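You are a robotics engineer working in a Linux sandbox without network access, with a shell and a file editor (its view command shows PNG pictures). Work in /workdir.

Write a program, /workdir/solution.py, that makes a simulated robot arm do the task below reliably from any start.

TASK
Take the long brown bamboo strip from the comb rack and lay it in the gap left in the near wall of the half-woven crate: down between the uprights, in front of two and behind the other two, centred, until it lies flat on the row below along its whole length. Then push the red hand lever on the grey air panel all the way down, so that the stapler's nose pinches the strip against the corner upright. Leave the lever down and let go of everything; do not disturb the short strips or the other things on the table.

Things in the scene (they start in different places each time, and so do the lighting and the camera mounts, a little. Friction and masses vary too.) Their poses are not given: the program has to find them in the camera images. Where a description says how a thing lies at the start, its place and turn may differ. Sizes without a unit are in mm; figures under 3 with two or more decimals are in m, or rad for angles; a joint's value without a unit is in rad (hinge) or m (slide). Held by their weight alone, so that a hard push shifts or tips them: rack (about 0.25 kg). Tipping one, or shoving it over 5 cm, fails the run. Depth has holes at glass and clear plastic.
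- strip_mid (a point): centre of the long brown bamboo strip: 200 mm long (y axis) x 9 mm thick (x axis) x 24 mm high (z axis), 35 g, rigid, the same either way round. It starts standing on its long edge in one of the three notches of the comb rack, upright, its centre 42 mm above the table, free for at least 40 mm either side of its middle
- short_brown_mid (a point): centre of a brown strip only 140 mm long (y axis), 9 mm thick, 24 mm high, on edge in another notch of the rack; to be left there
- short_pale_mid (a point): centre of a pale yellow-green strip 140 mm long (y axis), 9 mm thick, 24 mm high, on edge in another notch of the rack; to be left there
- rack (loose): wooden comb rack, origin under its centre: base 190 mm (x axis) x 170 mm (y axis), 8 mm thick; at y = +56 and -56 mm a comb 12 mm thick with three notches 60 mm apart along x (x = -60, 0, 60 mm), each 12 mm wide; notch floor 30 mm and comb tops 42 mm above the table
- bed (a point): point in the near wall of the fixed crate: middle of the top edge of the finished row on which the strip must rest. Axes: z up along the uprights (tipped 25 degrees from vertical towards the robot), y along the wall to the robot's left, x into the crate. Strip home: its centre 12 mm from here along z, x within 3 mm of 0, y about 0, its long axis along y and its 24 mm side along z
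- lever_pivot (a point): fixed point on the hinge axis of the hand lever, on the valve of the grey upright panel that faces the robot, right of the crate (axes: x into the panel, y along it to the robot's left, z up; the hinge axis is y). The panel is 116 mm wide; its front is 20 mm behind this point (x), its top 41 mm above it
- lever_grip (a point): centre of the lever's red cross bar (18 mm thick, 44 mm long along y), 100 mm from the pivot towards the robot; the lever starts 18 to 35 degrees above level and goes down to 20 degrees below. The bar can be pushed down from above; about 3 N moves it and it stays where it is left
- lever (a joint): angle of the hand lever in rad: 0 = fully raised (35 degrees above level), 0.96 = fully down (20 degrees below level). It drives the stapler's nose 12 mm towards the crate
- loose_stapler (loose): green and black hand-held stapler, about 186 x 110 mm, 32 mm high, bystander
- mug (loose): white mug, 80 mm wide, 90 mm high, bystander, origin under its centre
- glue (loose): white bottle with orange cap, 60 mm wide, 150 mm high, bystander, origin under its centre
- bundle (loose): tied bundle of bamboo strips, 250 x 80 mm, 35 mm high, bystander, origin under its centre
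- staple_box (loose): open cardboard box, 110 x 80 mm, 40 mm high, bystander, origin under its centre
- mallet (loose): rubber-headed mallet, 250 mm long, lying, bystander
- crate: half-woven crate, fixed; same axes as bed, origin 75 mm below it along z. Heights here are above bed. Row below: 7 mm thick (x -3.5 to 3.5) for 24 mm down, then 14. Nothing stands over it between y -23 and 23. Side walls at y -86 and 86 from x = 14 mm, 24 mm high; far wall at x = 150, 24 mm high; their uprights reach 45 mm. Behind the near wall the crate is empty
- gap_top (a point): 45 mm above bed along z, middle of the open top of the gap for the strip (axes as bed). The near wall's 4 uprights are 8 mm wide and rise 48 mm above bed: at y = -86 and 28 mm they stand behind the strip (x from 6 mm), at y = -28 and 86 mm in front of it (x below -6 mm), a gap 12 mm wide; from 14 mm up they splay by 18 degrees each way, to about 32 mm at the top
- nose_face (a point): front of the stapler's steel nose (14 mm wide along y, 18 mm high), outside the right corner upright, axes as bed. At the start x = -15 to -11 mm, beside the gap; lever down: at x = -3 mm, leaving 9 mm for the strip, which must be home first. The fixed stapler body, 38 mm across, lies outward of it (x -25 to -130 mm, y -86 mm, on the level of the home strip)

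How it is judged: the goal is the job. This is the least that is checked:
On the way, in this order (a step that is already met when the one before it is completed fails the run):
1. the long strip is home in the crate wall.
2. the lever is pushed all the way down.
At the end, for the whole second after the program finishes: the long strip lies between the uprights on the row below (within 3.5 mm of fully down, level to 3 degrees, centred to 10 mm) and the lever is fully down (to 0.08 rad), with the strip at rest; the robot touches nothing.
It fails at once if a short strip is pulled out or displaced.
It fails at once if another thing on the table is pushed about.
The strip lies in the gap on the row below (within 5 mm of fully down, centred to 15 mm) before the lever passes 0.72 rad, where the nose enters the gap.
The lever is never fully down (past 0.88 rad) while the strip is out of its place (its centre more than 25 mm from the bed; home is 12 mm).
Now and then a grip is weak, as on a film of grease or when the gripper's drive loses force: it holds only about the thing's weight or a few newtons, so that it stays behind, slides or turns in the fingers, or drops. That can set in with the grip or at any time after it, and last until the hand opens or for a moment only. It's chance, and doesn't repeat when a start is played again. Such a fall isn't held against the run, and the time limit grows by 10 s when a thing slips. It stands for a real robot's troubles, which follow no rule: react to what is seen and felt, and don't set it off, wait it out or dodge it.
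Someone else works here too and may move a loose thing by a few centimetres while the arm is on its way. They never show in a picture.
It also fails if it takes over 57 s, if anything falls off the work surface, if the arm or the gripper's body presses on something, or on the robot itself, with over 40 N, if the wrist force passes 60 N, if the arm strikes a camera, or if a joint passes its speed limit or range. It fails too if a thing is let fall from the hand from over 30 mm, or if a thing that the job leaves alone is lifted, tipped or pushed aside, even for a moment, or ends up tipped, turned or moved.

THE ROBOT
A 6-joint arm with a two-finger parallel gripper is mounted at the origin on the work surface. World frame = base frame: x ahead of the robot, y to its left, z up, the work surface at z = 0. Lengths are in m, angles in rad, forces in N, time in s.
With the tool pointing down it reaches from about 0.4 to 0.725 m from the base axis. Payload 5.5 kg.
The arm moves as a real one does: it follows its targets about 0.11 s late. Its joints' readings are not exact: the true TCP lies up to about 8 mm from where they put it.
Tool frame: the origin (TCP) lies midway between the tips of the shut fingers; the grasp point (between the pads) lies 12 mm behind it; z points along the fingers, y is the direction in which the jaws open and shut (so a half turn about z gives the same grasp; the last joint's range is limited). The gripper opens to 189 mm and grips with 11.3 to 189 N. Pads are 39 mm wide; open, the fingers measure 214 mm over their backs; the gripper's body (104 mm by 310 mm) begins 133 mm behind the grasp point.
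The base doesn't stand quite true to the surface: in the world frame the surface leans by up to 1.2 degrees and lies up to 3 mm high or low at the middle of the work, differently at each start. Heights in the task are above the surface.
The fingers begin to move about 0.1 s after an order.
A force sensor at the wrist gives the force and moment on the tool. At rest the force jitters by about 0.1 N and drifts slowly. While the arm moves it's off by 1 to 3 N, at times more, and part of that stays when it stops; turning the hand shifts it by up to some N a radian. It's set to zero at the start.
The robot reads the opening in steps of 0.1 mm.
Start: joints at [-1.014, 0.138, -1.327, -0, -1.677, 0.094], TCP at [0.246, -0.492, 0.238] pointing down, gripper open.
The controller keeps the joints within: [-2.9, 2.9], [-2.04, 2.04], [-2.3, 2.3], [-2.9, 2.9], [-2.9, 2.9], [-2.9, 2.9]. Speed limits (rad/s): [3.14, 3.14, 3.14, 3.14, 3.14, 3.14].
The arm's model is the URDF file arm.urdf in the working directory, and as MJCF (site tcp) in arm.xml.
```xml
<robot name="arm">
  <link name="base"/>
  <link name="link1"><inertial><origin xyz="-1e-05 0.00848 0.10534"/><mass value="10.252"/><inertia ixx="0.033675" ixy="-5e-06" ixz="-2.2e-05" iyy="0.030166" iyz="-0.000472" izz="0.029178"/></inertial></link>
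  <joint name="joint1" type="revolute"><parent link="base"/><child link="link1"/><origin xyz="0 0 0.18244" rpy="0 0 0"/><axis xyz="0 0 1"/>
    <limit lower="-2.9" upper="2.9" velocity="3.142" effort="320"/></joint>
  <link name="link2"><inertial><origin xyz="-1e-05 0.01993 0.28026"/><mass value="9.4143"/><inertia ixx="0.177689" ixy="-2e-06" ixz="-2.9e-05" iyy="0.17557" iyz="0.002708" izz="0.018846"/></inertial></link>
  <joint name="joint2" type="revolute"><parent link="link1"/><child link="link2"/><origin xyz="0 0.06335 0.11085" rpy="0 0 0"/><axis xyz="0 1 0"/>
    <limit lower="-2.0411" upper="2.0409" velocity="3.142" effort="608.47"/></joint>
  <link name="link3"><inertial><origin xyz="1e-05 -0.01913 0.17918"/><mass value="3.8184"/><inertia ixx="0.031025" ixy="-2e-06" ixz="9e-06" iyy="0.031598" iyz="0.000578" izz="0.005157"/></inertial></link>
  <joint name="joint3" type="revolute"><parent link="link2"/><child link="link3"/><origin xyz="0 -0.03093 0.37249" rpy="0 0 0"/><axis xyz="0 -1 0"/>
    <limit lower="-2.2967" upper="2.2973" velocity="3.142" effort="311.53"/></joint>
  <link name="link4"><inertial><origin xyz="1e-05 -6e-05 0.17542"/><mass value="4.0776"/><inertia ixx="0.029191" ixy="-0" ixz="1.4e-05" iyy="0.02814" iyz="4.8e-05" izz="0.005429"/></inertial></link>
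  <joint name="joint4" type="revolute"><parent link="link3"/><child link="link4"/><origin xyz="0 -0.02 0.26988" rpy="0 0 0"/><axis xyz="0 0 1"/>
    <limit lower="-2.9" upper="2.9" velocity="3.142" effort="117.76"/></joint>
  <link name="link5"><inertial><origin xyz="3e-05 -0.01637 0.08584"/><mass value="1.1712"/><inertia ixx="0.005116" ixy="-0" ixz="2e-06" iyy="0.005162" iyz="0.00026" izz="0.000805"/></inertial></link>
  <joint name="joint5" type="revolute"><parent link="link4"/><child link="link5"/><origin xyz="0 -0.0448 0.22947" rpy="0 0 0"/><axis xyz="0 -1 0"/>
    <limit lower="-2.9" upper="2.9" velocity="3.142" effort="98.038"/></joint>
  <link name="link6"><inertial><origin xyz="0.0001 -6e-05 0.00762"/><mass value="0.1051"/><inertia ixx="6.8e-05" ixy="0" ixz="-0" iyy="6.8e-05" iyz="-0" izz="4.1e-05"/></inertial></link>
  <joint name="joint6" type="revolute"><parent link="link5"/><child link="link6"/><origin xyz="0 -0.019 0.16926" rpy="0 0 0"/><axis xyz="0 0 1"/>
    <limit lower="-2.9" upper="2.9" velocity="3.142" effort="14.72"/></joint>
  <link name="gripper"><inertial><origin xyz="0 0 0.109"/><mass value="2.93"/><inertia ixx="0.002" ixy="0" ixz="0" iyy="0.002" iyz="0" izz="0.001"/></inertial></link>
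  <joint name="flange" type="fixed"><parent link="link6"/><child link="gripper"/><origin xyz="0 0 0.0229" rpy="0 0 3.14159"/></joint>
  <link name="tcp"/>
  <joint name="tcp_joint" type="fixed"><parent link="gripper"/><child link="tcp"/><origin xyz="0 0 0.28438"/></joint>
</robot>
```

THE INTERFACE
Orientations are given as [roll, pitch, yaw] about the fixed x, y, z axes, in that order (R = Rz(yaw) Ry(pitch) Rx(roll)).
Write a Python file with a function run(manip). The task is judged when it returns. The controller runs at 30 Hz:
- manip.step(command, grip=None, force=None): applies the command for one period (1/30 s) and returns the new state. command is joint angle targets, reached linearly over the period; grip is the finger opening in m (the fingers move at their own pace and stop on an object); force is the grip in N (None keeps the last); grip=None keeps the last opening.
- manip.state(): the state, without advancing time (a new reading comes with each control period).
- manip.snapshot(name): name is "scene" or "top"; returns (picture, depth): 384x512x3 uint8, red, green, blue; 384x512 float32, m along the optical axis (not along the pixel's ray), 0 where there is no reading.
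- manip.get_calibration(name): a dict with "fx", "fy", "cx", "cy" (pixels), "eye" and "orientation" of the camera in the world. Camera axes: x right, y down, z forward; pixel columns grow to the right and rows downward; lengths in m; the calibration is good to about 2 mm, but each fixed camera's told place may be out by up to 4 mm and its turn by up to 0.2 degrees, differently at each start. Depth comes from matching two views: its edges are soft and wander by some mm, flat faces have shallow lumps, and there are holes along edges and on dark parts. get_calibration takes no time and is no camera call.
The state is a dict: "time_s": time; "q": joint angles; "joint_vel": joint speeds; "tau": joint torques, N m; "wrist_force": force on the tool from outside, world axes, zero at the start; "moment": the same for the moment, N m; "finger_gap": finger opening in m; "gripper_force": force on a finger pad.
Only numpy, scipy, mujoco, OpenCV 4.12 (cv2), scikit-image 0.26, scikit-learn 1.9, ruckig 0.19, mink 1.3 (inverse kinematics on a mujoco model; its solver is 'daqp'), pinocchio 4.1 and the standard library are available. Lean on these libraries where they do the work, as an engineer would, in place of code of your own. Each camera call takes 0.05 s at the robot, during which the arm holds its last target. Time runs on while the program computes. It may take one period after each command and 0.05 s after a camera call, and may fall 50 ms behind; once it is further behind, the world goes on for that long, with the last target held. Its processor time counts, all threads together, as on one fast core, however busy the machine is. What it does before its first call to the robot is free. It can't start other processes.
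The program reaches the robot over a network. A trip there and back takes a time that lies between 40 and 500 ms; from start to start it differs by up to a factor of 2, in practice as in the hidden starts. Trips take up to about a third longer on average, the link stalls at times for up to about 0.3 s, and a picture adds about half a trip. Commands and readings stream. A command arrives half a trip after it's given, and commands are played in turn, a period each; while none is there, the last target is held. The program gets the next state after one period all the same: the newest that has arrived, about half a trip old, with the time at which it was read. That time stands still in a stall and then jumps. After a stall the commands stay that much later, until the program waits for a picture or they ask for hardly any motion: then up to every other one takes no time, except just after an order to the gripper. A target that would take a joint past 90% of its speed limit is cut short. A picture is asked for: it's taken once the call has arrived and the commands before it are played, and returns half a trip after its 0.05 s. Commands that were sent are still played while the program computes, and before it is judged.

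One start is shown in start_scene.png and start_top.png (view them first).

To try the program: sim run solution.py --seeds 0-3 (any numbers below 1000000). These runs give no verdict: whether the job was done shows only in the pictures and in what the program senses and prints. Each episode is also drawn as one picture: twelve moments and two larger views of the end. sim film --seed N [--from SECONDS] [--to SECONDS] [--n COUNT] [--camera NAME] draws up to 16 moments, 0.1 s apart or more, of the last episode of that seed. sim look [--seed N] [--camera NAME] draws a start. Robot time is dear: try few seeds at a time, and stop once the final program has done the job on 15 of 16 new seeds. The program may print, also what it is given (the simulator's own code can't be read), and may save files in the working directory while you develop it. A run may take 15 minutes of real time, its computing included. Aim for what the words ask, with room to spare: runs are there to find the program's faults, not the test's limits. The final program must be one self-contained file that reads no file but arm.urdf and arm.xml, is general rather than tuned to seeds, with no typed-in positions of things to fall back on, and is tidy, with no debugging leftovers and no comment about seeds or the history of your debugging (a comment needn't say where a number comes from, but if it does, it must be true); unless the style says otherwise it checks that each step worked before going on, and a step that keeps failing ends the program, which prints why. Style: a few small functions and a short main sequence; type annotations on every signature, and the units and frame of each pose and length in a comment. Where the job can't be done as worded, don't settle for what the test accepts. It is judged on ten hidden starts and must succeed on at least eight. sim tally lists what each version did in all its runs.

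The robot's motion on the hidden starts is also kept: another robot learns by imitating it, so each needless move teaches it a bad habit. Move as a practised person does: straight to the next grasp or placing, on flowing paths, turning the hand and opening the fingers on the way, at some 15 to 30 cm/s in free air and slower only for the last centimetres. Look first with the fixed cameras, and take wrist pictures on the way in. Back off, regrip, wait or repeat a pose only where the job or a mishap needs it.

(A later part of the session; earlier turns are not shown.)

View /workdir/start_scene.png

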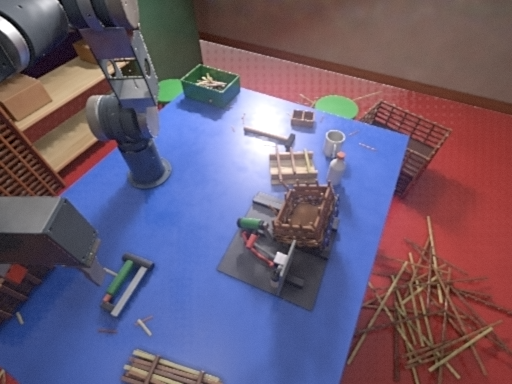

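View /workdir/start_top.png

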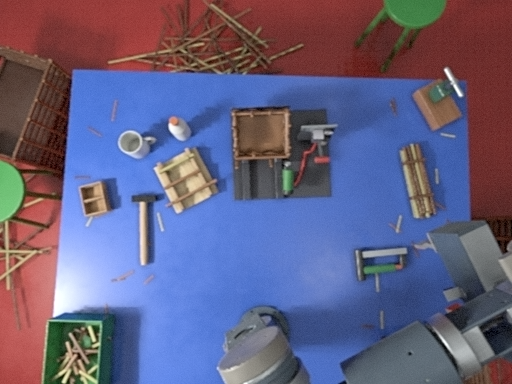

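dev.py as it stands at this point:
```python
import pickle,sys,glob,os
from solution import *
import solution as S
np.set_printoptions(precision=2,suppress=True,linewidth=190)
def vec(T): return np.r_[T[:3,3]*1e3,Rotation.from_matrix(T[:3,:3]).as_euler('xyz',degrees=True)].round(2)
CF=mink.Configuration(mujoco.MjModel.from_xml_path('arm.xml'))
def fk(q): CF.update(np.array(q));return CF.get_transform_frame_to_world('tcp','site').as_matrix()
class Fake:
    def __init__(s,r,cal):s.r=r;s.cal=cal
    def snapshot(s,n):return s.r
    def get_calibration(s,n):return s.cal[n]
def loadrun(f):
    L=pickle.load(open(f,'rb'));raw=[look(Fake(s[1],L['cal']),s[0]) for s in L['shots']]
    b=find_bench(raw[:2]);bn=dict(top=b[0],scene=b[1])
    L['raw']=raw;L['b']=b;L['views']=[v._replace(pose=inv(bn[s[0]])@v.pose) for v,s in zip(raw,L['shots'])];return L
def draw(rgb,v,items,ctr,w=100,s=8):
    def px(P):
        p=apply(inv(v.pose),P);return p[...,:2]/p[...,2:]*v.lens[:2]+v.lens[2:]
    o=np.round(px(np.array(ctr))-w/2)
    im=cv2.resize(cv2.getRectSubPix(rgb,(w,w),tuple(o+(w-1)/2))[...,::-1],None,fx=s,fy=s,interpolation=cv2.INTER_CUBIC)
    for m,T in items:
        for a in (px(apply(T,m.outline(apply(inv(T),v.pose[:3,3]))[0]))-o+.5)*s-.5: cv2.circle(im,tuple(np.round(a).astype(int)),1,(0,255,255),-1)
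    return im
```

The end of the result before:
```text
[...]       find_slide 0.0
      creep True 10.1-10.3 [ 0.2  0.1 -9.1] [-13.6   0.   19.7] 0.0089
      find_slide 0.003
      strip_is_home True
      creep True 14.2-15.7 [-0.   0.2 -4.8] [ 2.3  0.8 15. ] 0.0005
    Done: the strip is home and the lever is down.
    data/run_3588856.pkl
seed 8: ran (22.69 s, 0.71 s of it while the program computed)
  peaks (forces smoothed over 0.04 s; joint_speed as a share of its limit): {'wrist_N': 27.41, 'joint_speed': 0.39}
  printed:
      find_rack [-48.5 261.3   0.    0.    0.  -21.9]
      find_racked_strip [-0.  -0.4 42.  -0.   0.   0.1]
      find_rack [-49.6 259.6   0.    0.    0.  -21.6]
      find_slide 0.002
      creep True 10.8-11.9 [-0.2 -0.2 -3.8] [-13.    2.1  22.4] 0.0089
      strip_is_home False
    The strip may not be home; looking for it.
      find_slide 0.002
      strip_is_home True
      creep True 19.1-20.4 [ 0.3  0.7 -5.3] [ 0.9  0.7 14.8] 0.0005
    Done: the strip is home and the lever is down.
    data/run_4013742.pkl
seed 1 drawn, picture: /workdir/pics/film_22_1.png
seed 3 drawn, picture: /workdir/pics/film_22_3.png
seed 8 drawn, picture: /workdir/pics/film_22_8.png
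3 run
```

```bash
cd /workdir; cat > t13.py <<'E'
from dev import *
f=sys.argv[1];L=loadrun(f);V=L['views'];base=inv(L['b'][0]);errs={0:np.zeros(6)}
for k in range(2,len(V)-1,2):
    st=L['shots'][k+1][2];told=base@fk(st['q']);hm=hand_model(st['finger_gap']);T=refine(hm,told,V[k:k+2],[.01]*6)
    errs[L['shots'][k][3]]=np.r_[(T-told)[:3,3],Rotation.from_matrix(T[:3,:3]@told[:3,:3].T).as_rotvec()]
    print('look',st['time_s'],errs[L['shots'][k][3]]*1e3,'top',(refine(hm,told,V[k:k+1],[.01]*6)-told)[:3,3]*1e3,'scene',(refine(hm,told,V[k+1:k+2],[.01]*6)-told)[:3,3]*1e3,'moved',(told-base@fk(L['shots'][k][2]['q']))[:3,3]*1e3)
W=[tuple(map(float,a.split('-'))) for a in sys.argv[3:]]
for i,(q,g,f,st) in enumerate(L['steps']):
    if i in errs:e=errs[i]
    t=st['time_s']
    if any(a<t<b for a,b in W) and i%int(sys.argv[2])==0:
        c,a=nudged(base@fk(q),e),nudged(base@fk(st['q']),e);B=inv(HOME@pose(z=-.006)) if distance(a,HOME)<.1 else np.eye(4)
        print('%.2f'%t,vec(B@c)[:3].round(1),vec(B@a)[:3].round(1),((B@base)[:3,:3]@st['wrist_force']).round(1),g,round(st['finger_gap']*1e3,1),round(st['gripper_force'],1))
E
python3 t13.py data/run_3828193.pkl 3 5-7.5 9.5-15 16-19; python3 t13.py data/run_3588856.pkl 3 5.3-7 9.3-11; python3 t12.py data/run_3828193.pkl data/run_3588856.pkl data/run_4013742.pkl; python3 - <<'E'
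from dev import *
L=loadrun('data/run_4013742.pkl');print(np.nan_to_num(past_top([HOME],L['views'][6])[0]*1e3,nan=999).astype(int))
L=loadrun('data/run_3828193.pkl');V=L['views'];R=Table(V[:2]);T=refine(hand_model(.04),inv(L['b'][0])@fk(L['shots'][3][2]['q']),V[2:4],[.01]*6)
a=np.hstack([draw(L['shots'][j][1][0],V[j],[(STRIP,R.rack@R.notch)]+[(hand_model(.04),T)]*(j>0),R.rack[:3,3]+[0,0,.03*j],*((65,10) if j==0 else (130,5))) for j in(0,2,3)])
cv2.imwrite('pics/a.png',np.vstack([cv2.imread('pics/a.png'),a]))
E
```

View /workdir/pics/a.png

```text
look 4.375 [ 5.9   7.1   8.51 12.   -8.65 -9.96] top [-5.6  10.51  8.81] scene [6.42 6.64 8.53] moved [-0.13  0.33 -0.76]
look 8.825 [  2.45   4.84   9.69   7.09 -11.5  -11.55] top [ 0.57  1.91 10.69] scene [1.79 5.88 8.86] moved [-0.23  0.76 -1.96]
look 15.9333 [ -0.89   5.05   6.22   6.1   -8.59 -13.48] top [-2.53  1.16  6.29] scene [-0.95  5.2   6.28] moved [-0.2  -0.04 -1.17]
5.08 [-10.4 255.9  68.2] [ -8.6 261.9  86.5] [-1.6  0.4  0.1] 0.04 40.0 0.0
5.17 [-10.4 255.9  59.2] [-10.3 259.5  79. ] [-1.5 -1.2 -0.2] 0.04 40.0 0.0
5.26 [-10.4 255.9  50.2] [-10.8 258.   73.3] [-1.1  0.7 -0.8] 0.04 40.0 0.0
5.38 [-10.4 255.9  41.8] [-10.6 257.2  63.8] [-1.4 -0.3 -1.1] 0.04 40.0 0.0
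5.47 [-10.4 255.9  37. ] [-10.6 256.8  54.8] [-1.1 -0.2  0. ] 0.04 40.0 0.0
5.58 [-10.4 255.9  36.3] [-10.6 256.5  46. ] [ 0.2 -0.2 -0.5] 0.04 40.0 0.0
5.67 [-10.4 255.9  36.3] [-10.6 256.3  39.7] [-0.9 -0.6 -1.5] 0 40.0 0.0
5.78 [-10.4 255.9  36.3] [-10.7 256.2  36.6] [-1.1  0.1 -0.6] 0 40.0 0.0
5.88 [-10.4 255.9  36.3] [-10.5 256.2  36.3] [-0.9 -0.4  0.1] 0 35.1 0.0
5.94 [-10.4 255.9  36.3] [-10.4 256.2  36.3] [-1.  -0.1  0.3] 0 19.2 0.0
6.08 [-10.4 255.9  36.3] [-10.4 256.2  36.3] [-1.2 -0.2 -0. ] 0 8.9 20.0
6.17 [-10.4 255.9  37.9] [-10.4 256.2  36.3] [-1.2 -0.1 -0.2] 0 8.9 20.0
6.28 [-10.4 255.9  42.4] [-10.4 256.2  36.3] [-1.2 -0.1 -0. ] 0 8.9 20.0
6.37 [-10.4 255.9  47.4] [-10.4 256.2  36.3] [-1.3 -0.2 -0.2] 0 8.9 20.0
6.46 [-10.4 255.9  52.6] [-11.  256.   36.3] [1.5 0.3 0.2] 0 8.9 20.0
6.55 [-10.4 255.8  60.5] [-14.6 255.3  37.7] [-1.8  0.3 -2.1] 0 8.9 20.0
6.67 [-10.4 255.7  74.5] [-13.7 255.6  45.5] [-1.8 -0.7 -0.5] 0 8.9 20.0
6.78 [-10.6 254.8  95.5] [-12.4 255.8  53.6] [-1.5  0.6 -2.2] 0 8.9 20.0
6.87 [-11.1 251.6 122.4] [-11.7 255.7  64.2] [ 0.4  0.6 -2.5] 0 8.9 20.0
6.97 [-12.4 244.  151.1] [-11.3 255.4  83.1] [-2.   1.6 -1.9] 0 8.9 20.0
7.07 [-14.7 230.4 177. ] [-11.3 253.6 104.7] [ 0.1 -0.5 -1.8] 0 8.9 20.0
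7.16 [-18.  210.3 197.4] [-11.8 249.4 129.9] [-0.9  4.8 -0.4] 0 8.9 20.0
7.26 [-22.2 185.6 210.8] [-13.1 240.2 157.7] [-0.5  0.4  0. ] 0 8.9 20.0
7.38 [-26.6 158.9 218.3] [-13.7 222.  188.4] [-2.   2.   3.7] 0 8.9 20.0
7.47 [-30.9 131.5 222.1] [-17.3 199.6 208.6] [-1.2  0.6  5.3] 0 8.9 20.0
9.60 [ 0.7 -0.4 44.2] [ 0.4 -1.3 56.5] [-1.2  0.7  0.9] 0 8.9 20.0
9.71 [ 0.7 -0.4 39.2] [ 0.5 -0.9 51.1] [-0.7  0.2  0.7] 0 8.9 20.0
9.78 [ 0.7 -0.4 34.2] [ 0.6 -0.7 47.6] [-1.1 -0.6  1.3] 0 8.9 20.0
9.91 [ 0.7 -0.3 29.2] [ 0.7 -0.5 41.4] [-1.5  0.   0.2] 0 8.9 20.0
10.01 [ 0.7  0.2 24.2] [ 0.7 -0.4 36.4] [-0.9  0.   0.3] 0 8.9 20.0
10.07 [ 0.7  0.6 19.2] [ 0.7 -0.4 33.1] [-0.5 -0.4  0.1] 0 8.9 11.3
10.21 [ 0.7  0.9 14.3] [ 0.8  0.  26.4] [-0.7 -0.5  1. ] 0 8.9 11.3
10.31 [0.7 1.2 9.3] [ 0.8  0.5 21.5] [-0.3 -1.  -0. ] 0 8.9 11.3
10.39 [0.7 1.3 5.5] [ 0.8  0.8 17.3] [-1.1 -0.2  0.2] 0 8.9 11.3
10.51 [0.7 1.3 4.5] [ 0.8  1.1 11.5] [-0.7 -1.  -0.4] 0 8.9 11.3
10.61 [0.7 1.3 4.5] [0.7 1.3 7.1] [-0.8 -0.3 -1.2] 0 8.9 11.3
10.71 [0.7 1.3 3.7] [0.6 1.3 4.9] [-1.1 -0.3 -0. ] 0 8.9 11.3
10.78 [0.7 1.3 2.5] [0.6 1.3 4.5] [-1.1  0.2 -0.1] 0 8.9 11.3
10.91 [0.7 1.3 1.7] [1.  1.2 4. ] [-0.8  0.   0.4] 0 8.9 11.3
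10.97 [0.7 1.3 0.9] [1.2 1.1 3.4] [ 1.1 -0.7  1.4] 0 8.9 11.3
11.10 [0.7 1.3 0.1] [0.6 1.2 2. ] [-1.3  0.   0.3] 0 8.9 11.3
11.20 [ 0.7  1.3 -1. ] [0.7 1.5 1.3] [-1.1  0.1  0.6] 0 8.9 11.3
11.31 [0.7 1.3 0.8] [0.8 1.5 0.7] [-4.   2.  25.9] 0 8.9 11.3
11.39 [0.7 1.3 0.8] [0.8 1.4 0.1] [-6.3  1.4 23.6] 0.022 8.9 11.3
11.51 [0.7 1.3 0.8] [ 0.8  1.3 -0.2] [-6.3  1.1 20.1] 0.022 8.9 11.3
11.61 [0.7 1.3 0.8] [ 0.8  1.4 -0.2] [-2.3 -0.3 -0.3] 0.022 18.0 0.0
11.71 [0.7 1.1 0.8] [ 0.8  1.4 -0.2] [-0.9 -0.4  0.6] 0.022 21.5 0.0
11.80 [ 0.7 -1.   0.8] [ 0.8  1.4 -0.2] [-1.  -0.3  0.6] 0.022 21.9 0.0
11.91 [ 0.7 -3.2  0.8] [ 0.8  1.4 -0.2] [-1.1 -0.2  0.6] 0.022 22.0 0.0
11.99 [ 0.7 -3.5  0.8] [ 0.8  1.3 -0.2] [-0.5 -0.2  0.5] 0.0 22.0 0.0
12.11 [ 0.7 -3.5  0.8] [-0.5 -0.2 -0.3] [-1.3 -0.2 -0.1] 0.0 22.0 0.0
12.21 [ 0.7 -3.5  0.8] [-2.  -1.2 -0.8] [-0.8 -0.1  0.9] 0.0 20.8 0.0
12.30 [ 0.7 -3.5  0.8] [-0.  -1.5 -0.2] [25.3  0.9 -1.3] 0.0 8.9 17.0
12.41 [ 0.7 -3.3  0.8] [ 0.  -1.6 -0.1] [7.6 1.9 1. ] 0.0 8.9 11.3
12.50 [ 0.7 -1.   0.8] [ 0.  -1.6 -0.1] [7.8 2.1 0.8] 0.0 8.9 11.3
12.60 [0.7 2.  0.8] [ 0.  -1.6 -0.1] [7.8 1.9 1. ] 0.0 8.9 11.3
12.71 [0.7 2.6 0.8] [ 0.1 -1.4 -0.2] [ 3.8 -3.1  1.6] 0.0 8.9 11.3
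12.81 [0.7 2.6 0.8] [ 1.3  1.1 -0. ] [-1.4  0.3 -0.2] 0.0 8.9 11.3
12.90 [0.7 2.6 0.8] [2.6 2.1 0.9] [-0.   0.2  0.2] 0.0 8.9 11.3
13.00 [0.7 2.6 0.8] [2.6 2.2 1.3] [-1.1 -0.7  0.7] 0.0 8.9 11.3
13.10 [0.7 2.6 0.8] [1.8 2.4 1.1] [-1.3  0.2  0.3] 0.022 8.9 11.3
13.21 [0.7 2.6 0.8] [1.3 2.6 0.9] [-1.1 -0.1  0.7] 0.022 8.9 11.3
13.28 [0.7 2.6 0.8] [1.1 2.6 0.9] [-1.   0.2  0.5] 0.022 11.1 0.0
13.41 [0.7 2.6 0.8] [1.  2.7 0.9] [-1.1 -0.2  0.6] 0.022 21.2 0.0
13.51 [0.7 2.5 2.4] [0.9 2.7 0.8] [-0.9  0.1  1. ] 0.022 21.9 0.0
13.61 [0.7 2.1 8.5] [0.8 2.7 0.8] [-0.9 -0.2  0.5] 0.022 22.0 0.0
13.71 [ 0.7  1.6 17.3] [0.9 2.8 1.4] [-0.9 -0.4 -0.4] 0.022 22.0 0.0
13.81 [ 0.7  1.  26.2] [-0.7  4.2  4.4] [-0.1 -0.4 -1. ] 0.022 22.0 0.0
13.88 [ 0.7  0.5 35.2] [-2.8  4.5  8.6] [ 1.3 -4.7 -3. ] 0.022 22.0 1.8
14.01 [ 0.7 -0.  44.2] [-3.9  3.9 19.2] [-1.4 -0.9 -0. ] 0.022 22.0 0.0
14.10 [ 0.8 -0.6 53.2] [-2.   2.5 28.3] [-0.5  0.1  1.1] 0.0 22.0 0.0
14.21 [ 1.5 -4.5 62.8] [-0.8  1.  38.5] [-0.7 -0.6  1.8] 0.0 22.0 0.0
14.28 [  3.5 -14.8  73.4] [-0.3  0.2 45.6] [-1.4 -0.2  1.5] 0.0 22.0 0.0
14.39 [  6.8 -32.6  84.2] [ 0.5 -1.3 55.8] [-1.5  0.7  1. ] 0.0 13.8 0.0
14.50 [ 11.  -56.4  93.8] [ 3.4 -7.8 68.4] [-3.3  4.  -0.8] 0.0 1.5 0.0
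14.61 [ 15.3 -82.5 101. ] [  6.4 -22.2  80.6] [-1.2  2.7  0.6] 0.0 0.5 0.0
14.68 [  19.4 -109.1  106.2] [  9.2 -37.   88.6] [-1.7  1.1  1. ] 0.0 0.5 0.0
14.80 [ -27.8 -135.7  221.5] [-31.4 -65.2 208.8] [-0.2 -0.5  0.8] 0.0 0.5 0.0
14.90 [ -25.6 -159.5  222.7] [-30.3 -91.5 216.6] [-0.8 -1.9  1.2] 0.0 0.5 0.0
16.03 [ -25.8 -190.2  205.6] [ -26.7 -189.8  205.7] [-1.  -0.1 -0.1] 0.0 0.5 0.0
16.14 [ -25.4 -190.2  204. ] [ -26.4 -190.   205.6] [-0.7 -0.2 -0.2] 0.0 0.5 0.0
16.24 [ -25.1 -190.1  197.5] [ -26.1 -190.2  205.5] [-0.7  0.3  0.2] 0.0 0.5 0.0
16.34 [ -28.4 -190.   187. ] [ -25.3 -190.7  205.2] [-1.1  0.2  0.3] 0.0 0.5 0.0
16.44 [ -33.5 -190.   176.1] [ -22.6 -192.3  203.5] [ 0.7 -0.3  5. ] 0.0 0.5 0.0
16.52 [ -37.3 -190.   164.8] [ -23.9 -191.7  193.8] [-0.1 -0.1 -1.9] 0.0 0.5 0.0
16.64 [ -39.7 -190.   153. ] [ -29.2 -191.1  180.2] [ 1.4 -0.7  3.4] 0.0 0.5 1.7
16.73 [ -40.5 -190.   141. ] [ -33.3 -191.   170.4] [-2.6  1.   4. ] 0.0 0.5 1.7
16.83 [ -40.  -190.   129.1] [ -36.2 -191.1  158.9] [-0.6  0.6  1.7] 0.0 0.5 1.3
16.92 [ -38.4 -190.   118.2] [ -37.7 -191.   148.9] [-0.7 -0.9  4. ] 0.0 0.5 1.2
17.04 [ -37.2 -190.   111.9] [ -38.9 -190.8  133.8] [-2.  -0.4  1.7] 0.0 0.5 1.1
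17.14 [ -36.8 -190.   109.8] [ -38.3 -191.   124.6] [-2.1  1.7  1.8] 0.0 0.5 1.1
17.23 [ -36.8 -190.   109.8] [ -37.5 -191.5  117.9] [-0.3  1.8  1. ] 0.0 0.5 1.2
17.32 [ -36.8 -190.   109.8] [ -37.1 -191.7  113.3] [1.8 2.  0.8] 0.0 0.5 1.5
17.44 [ -36.7 -190.   109.2] [ -37.  -191.8  111.3] [2.7 1.2 2.7] 0.0 0.5 1.6
17.52 [ -36.6 -190.   108.6] [ -37.  -191.8  110.9] [3.3 0.4 2.8] 0.0 0.5 1.6
17.64 [ -36.6 -190.   108.1] [ -37.  -191.6  110.2] [ 1.5 -2.3  2.8] 0.0 0.5 1.5
17.73 [ -36.5 -190.   107. ] [ -37.1 -191.2  109.2] [ 1.6 -1.9  2.6] 0.0 0.5 1.4
17.84 [ -36.4 -190.   106.3] [ -37.1 -190.8  108.5] [ 0.7 -2.1  3. ] 0.0 0.5 1.3
17.93 [ -36.2 -190.   105.4] [ -36.9 -190.6  107.6] [ 0.5 -2.4  2.6] 0.0 0.5 1.3
18.03 [ -36.1 -190.   104.5] [ -36.8 -190.5  106.6] [ 0.2 -2.3  2.5] 0.0 0.5 1.2
18.13 [ -36.  -190.   103.7] [ -36.6 -190.4  106. ] [ 0.1 -2.4  2.7] 0.0 0.5 1.2
18.23 [ -35.9 -190.   102.9] [ -36.4 -190.4  105.2] [ 0.  -2.9  3. ] 0.0 0.5 1.3
18.33 [ -35.8 -190.   102.1] [ -36.2 -190.4  104.3] [ 1.1 -2.9  2.8] 0.0 0.5 1.4
18.43 [ -35.7 -190.   101.3] [ -36.1 -190.4  103.5] [ 1.  -2.7  3.2] 0.0 0.5 1.5
18.53 [ -35.7 -190.   100.7] [ -35.9 -190.4  102.8] [ 1.2 -2.5  6. ] 0.0 0.5 3.0
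18.63 [ -35.9 -190.   102.7] [ -35.8 -190.4  102.5] [-1.  -1.4 14.6] 0.0 0.5 7.3
18.74 [ -35.9 -190.   104.2] [ -35.7 -190.5  102.3] [-3.2 -0.5 21.9] 0.0 0.5 10.9
18.84 [ -35.9 -190.   110.8] [ -35.7 -190.5  102.3] [-3.4 -0.1 22.7] 0.0 0.5 11.4
18.93 [ -35.9 -190.   121.6] [ -35.7 -190.5  102.3] [-3.5 -0.3 22.8] 0.0 0.5 11.3
look 4.175 [  6.43  -1.11   8.6   13.47 -12.43  -7.22] top [ 6.11 -1.13  8.47] scene [ 6.7  -2.34  8.86] moved [-0.15 -0.13 -0.62]
look 8.4583 [  3.56  -4.57  10.89   4.27 -12.1   -6.66] top [ 2.77 -3.28 14.4 ] scene [ 3.07 -4.42 10.18] moved [-0.58  0.24 -2.38]
look 12.9583 [  1.52  -5.48   8.56  -0.01  -9.14 -11.04] top [ 0.33 -4.31  9.95] scene [ 1.82 -4.99  8.71] moved [-0.3  -0.55 -0.82]
5.38 [-56.  249.5  36.2] [-56.2 249.6  40.8] [ 0.9 -0.7 -1.3] 0 40.0 0.0
5.49 [-56.  249.5  36.2] [-56.3 249.6  36.6] [ 0.4 -0.8 -1.3] 0 40.0 0.0
5.59 [-56.  249.5  36.2] [-56.1 249.7  36.2] [ 0.5 -0.7 -0.3] 0 37.8 0.0
5.67 [-56.  249.5  36.2] [-56.1 249.7  36.2] [ 0.4 -0.7  0.2] 0 21.5 0.0
5.79 [-56.  249.5  36.2] [-56.1 249.7  36.2] [ 0.2 -0.5 -0.7] 0 8.9 20.0
5.89 [-56.  249.5  36.8] [-56.1 249.7  36.2] [ 0.3 -0.5 -0.8] 0 8.9 20.0
5.99 [-56.  249.5  40.6] [-56.  249.7  36.2] [ 0.3 -0.6 -0.4] 0 9.0 5.6
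6.09 [-56.  249.5  45.6] [-56.1 249.7  36.2] [ 0.4 -0.7 -0.4] 0 9.0 5.4
6.18 [-56.  249.5  50.6] [-57.7 249.   36.3] [ 0.6 -1.3 -1.8] 0 9.0 5.4
6.28 [-56.  249.5  57.1] [-60.4 247.9  39.4] [-0.  -0.9 -1.9] 0 9.0 5.4
6.38 [-56.  249.4  68.9] [-59.4 248.3  45.5] [-0.1 -0.1 -2. ] 0 8.9 5.4
6.49 [-56.  248.8  87.6] [-57.8 248.8  55.1] [ 0.1 -0.8 -2.1] 0 8.9 5.4
6.59 [-56.  246.1 112.8] [-57.2 248.9  67.8] [ 0.6 -0.2 -1.1] 0 8.9 5.4
6.69 [-55.9 238.7 140.9] [-56.9 248.9  86.6] [ 0.8  1.7 -3.4] 0 8.9 5.4
6.79 [-55.8 224.2 166.1] [-56.9 247.  111.1] [ 1.7  1.1 -3.6] 0 8.9 5.4
6.89 [-55.5 203.4 185.1] [-56.6 239.9 138.5] [ 1.   0.7 -2.5] 0 8.9 5.4
6.99 [-55.2 178.9 197.8] [-55.2 226.5 164.8] [ 0.8  0.8 -4.7] 0 8.9 5.4
9.36 [ 0.3 -0.2 38. ] [ 0.1 -1.4 47.9] [-0.5 -0.3  0.4] 0 9.0 5.4
9.46 [ 0.3 -0.2 33. ] [ 0.2 -1.  42.8] [-0.3 -0.7  0. ] 0 9.0 5.4
9.55 [ 0.3 -0.2 28. ] [ 0.2 -0.7 38.2] [ 0.1 -0.9  0.2] 0 9.0 5.4
9.64 [ 0.3 -0.2 23. ] [ 0.3 -0.4 33.6] [-0.4  0.5 -0. ] 0 8.9 11.3
9.75 [ 0.3 -0.2 18. ] [ 0.3 -0.1 28.2] [ 0.7 -0.3 -0.2] 0 8.9 11.3
9.84 [ 0.3 -0.2 13. ] [ 0.4 -0.1 23.6] [-0.2 -0.8 -0.1] 0 8.9 11.3
9.94 [ 0.3 -0.2  8.1] [ 0.4 -0.1 18.6] [-0.  -0.9  0.2] 0 8.9 11.3
10.06 [ 0.3 -0.2  4.9] [ 0.4 -0.2 12.8] [-0.3  0.5 -0.6] 0 8.9 11.3
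10.15 [ 0.3 -0.2  4.4] [ 0.3 -0.3  8.4] [-0.4 -0.4 -1. ] 0 8.9 11.3
10.25 [ 0.3 -0.2  4. ] [ 0.2 -0.3  5.5] [-4.2 -0.6 22.5] 0 8.9 11.3
10.34 [ 0.3 -0.2  4.4] [ 0.2 -0.4  5. ] [-5.1  0.2 23.4] 0.022 8.9 11.3
10.45 [ 0.3 -0.2  4.4] [ 0.2 -0.4  4.9] [-5.6  0.3 23.4] 0.022 8.9 11.3
10.54 [ 0.3 -0.2  4.4] [ 0.6 -0.3  4.6] [ 0.7  0.5 -0.1] 0.022 15.1 0.0
10.66 [ 0.3 -0.2  4.4] [ 0.5 -0.2  4.3] [-0.2 -0.4 -0.3] 0.022 21.3 0.0
10.75 [ 0.3 -0.2  6. ] [ 0.4 -0.2  4.3] [-0.2 -0.9 -0.3] 0.022 21.9 0.0
10.85 [ 0.3 -0.2 12.1] [ 0.4 -0.   4.3] [ 0.1 -0.2 -0.2] 0.022 22.0 0.0
10.95 [ 0.3 -0.2 20.9] [ 0.5 -0.   4.6] [ 1.6 -0.6 -1.9] 0.022 22.0 0.0
run_3828193.pkl  -8(35/21) -15(23/16) -43(26/24)  -8(46/40)  -7(47/27) |   4(12/ 6)   4(17/ 6)   4(20/ 6)   9(46/29)   4(36/14)
run_3588856.pkl  -1(33/19)   4(20/14) -42(24/23)  -2(49/34)  -1(43/31) |   3( 5/ 4)   3(13/ 4)   4(13/ 5)   8(35/24)   5(32/18)
run_4013742.pkl   4(20/14)   6(16/13)   5(17/13)   3(45/19)   1(40/12) |  -1( 6/ 3)   0(12/ 7)   0(12/ 9)  -1(44/19)  -3(39/10)
[999 999 999 999 999  16  11  10   6  10  11   9   8   6   6  10 999 999 999 999 999  29  22  27 999 999  54  55  45  32  27 999 999  20  19  14   9   4   0   8  14  20  20  22  21  14   8
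  10  25 999 999]
```

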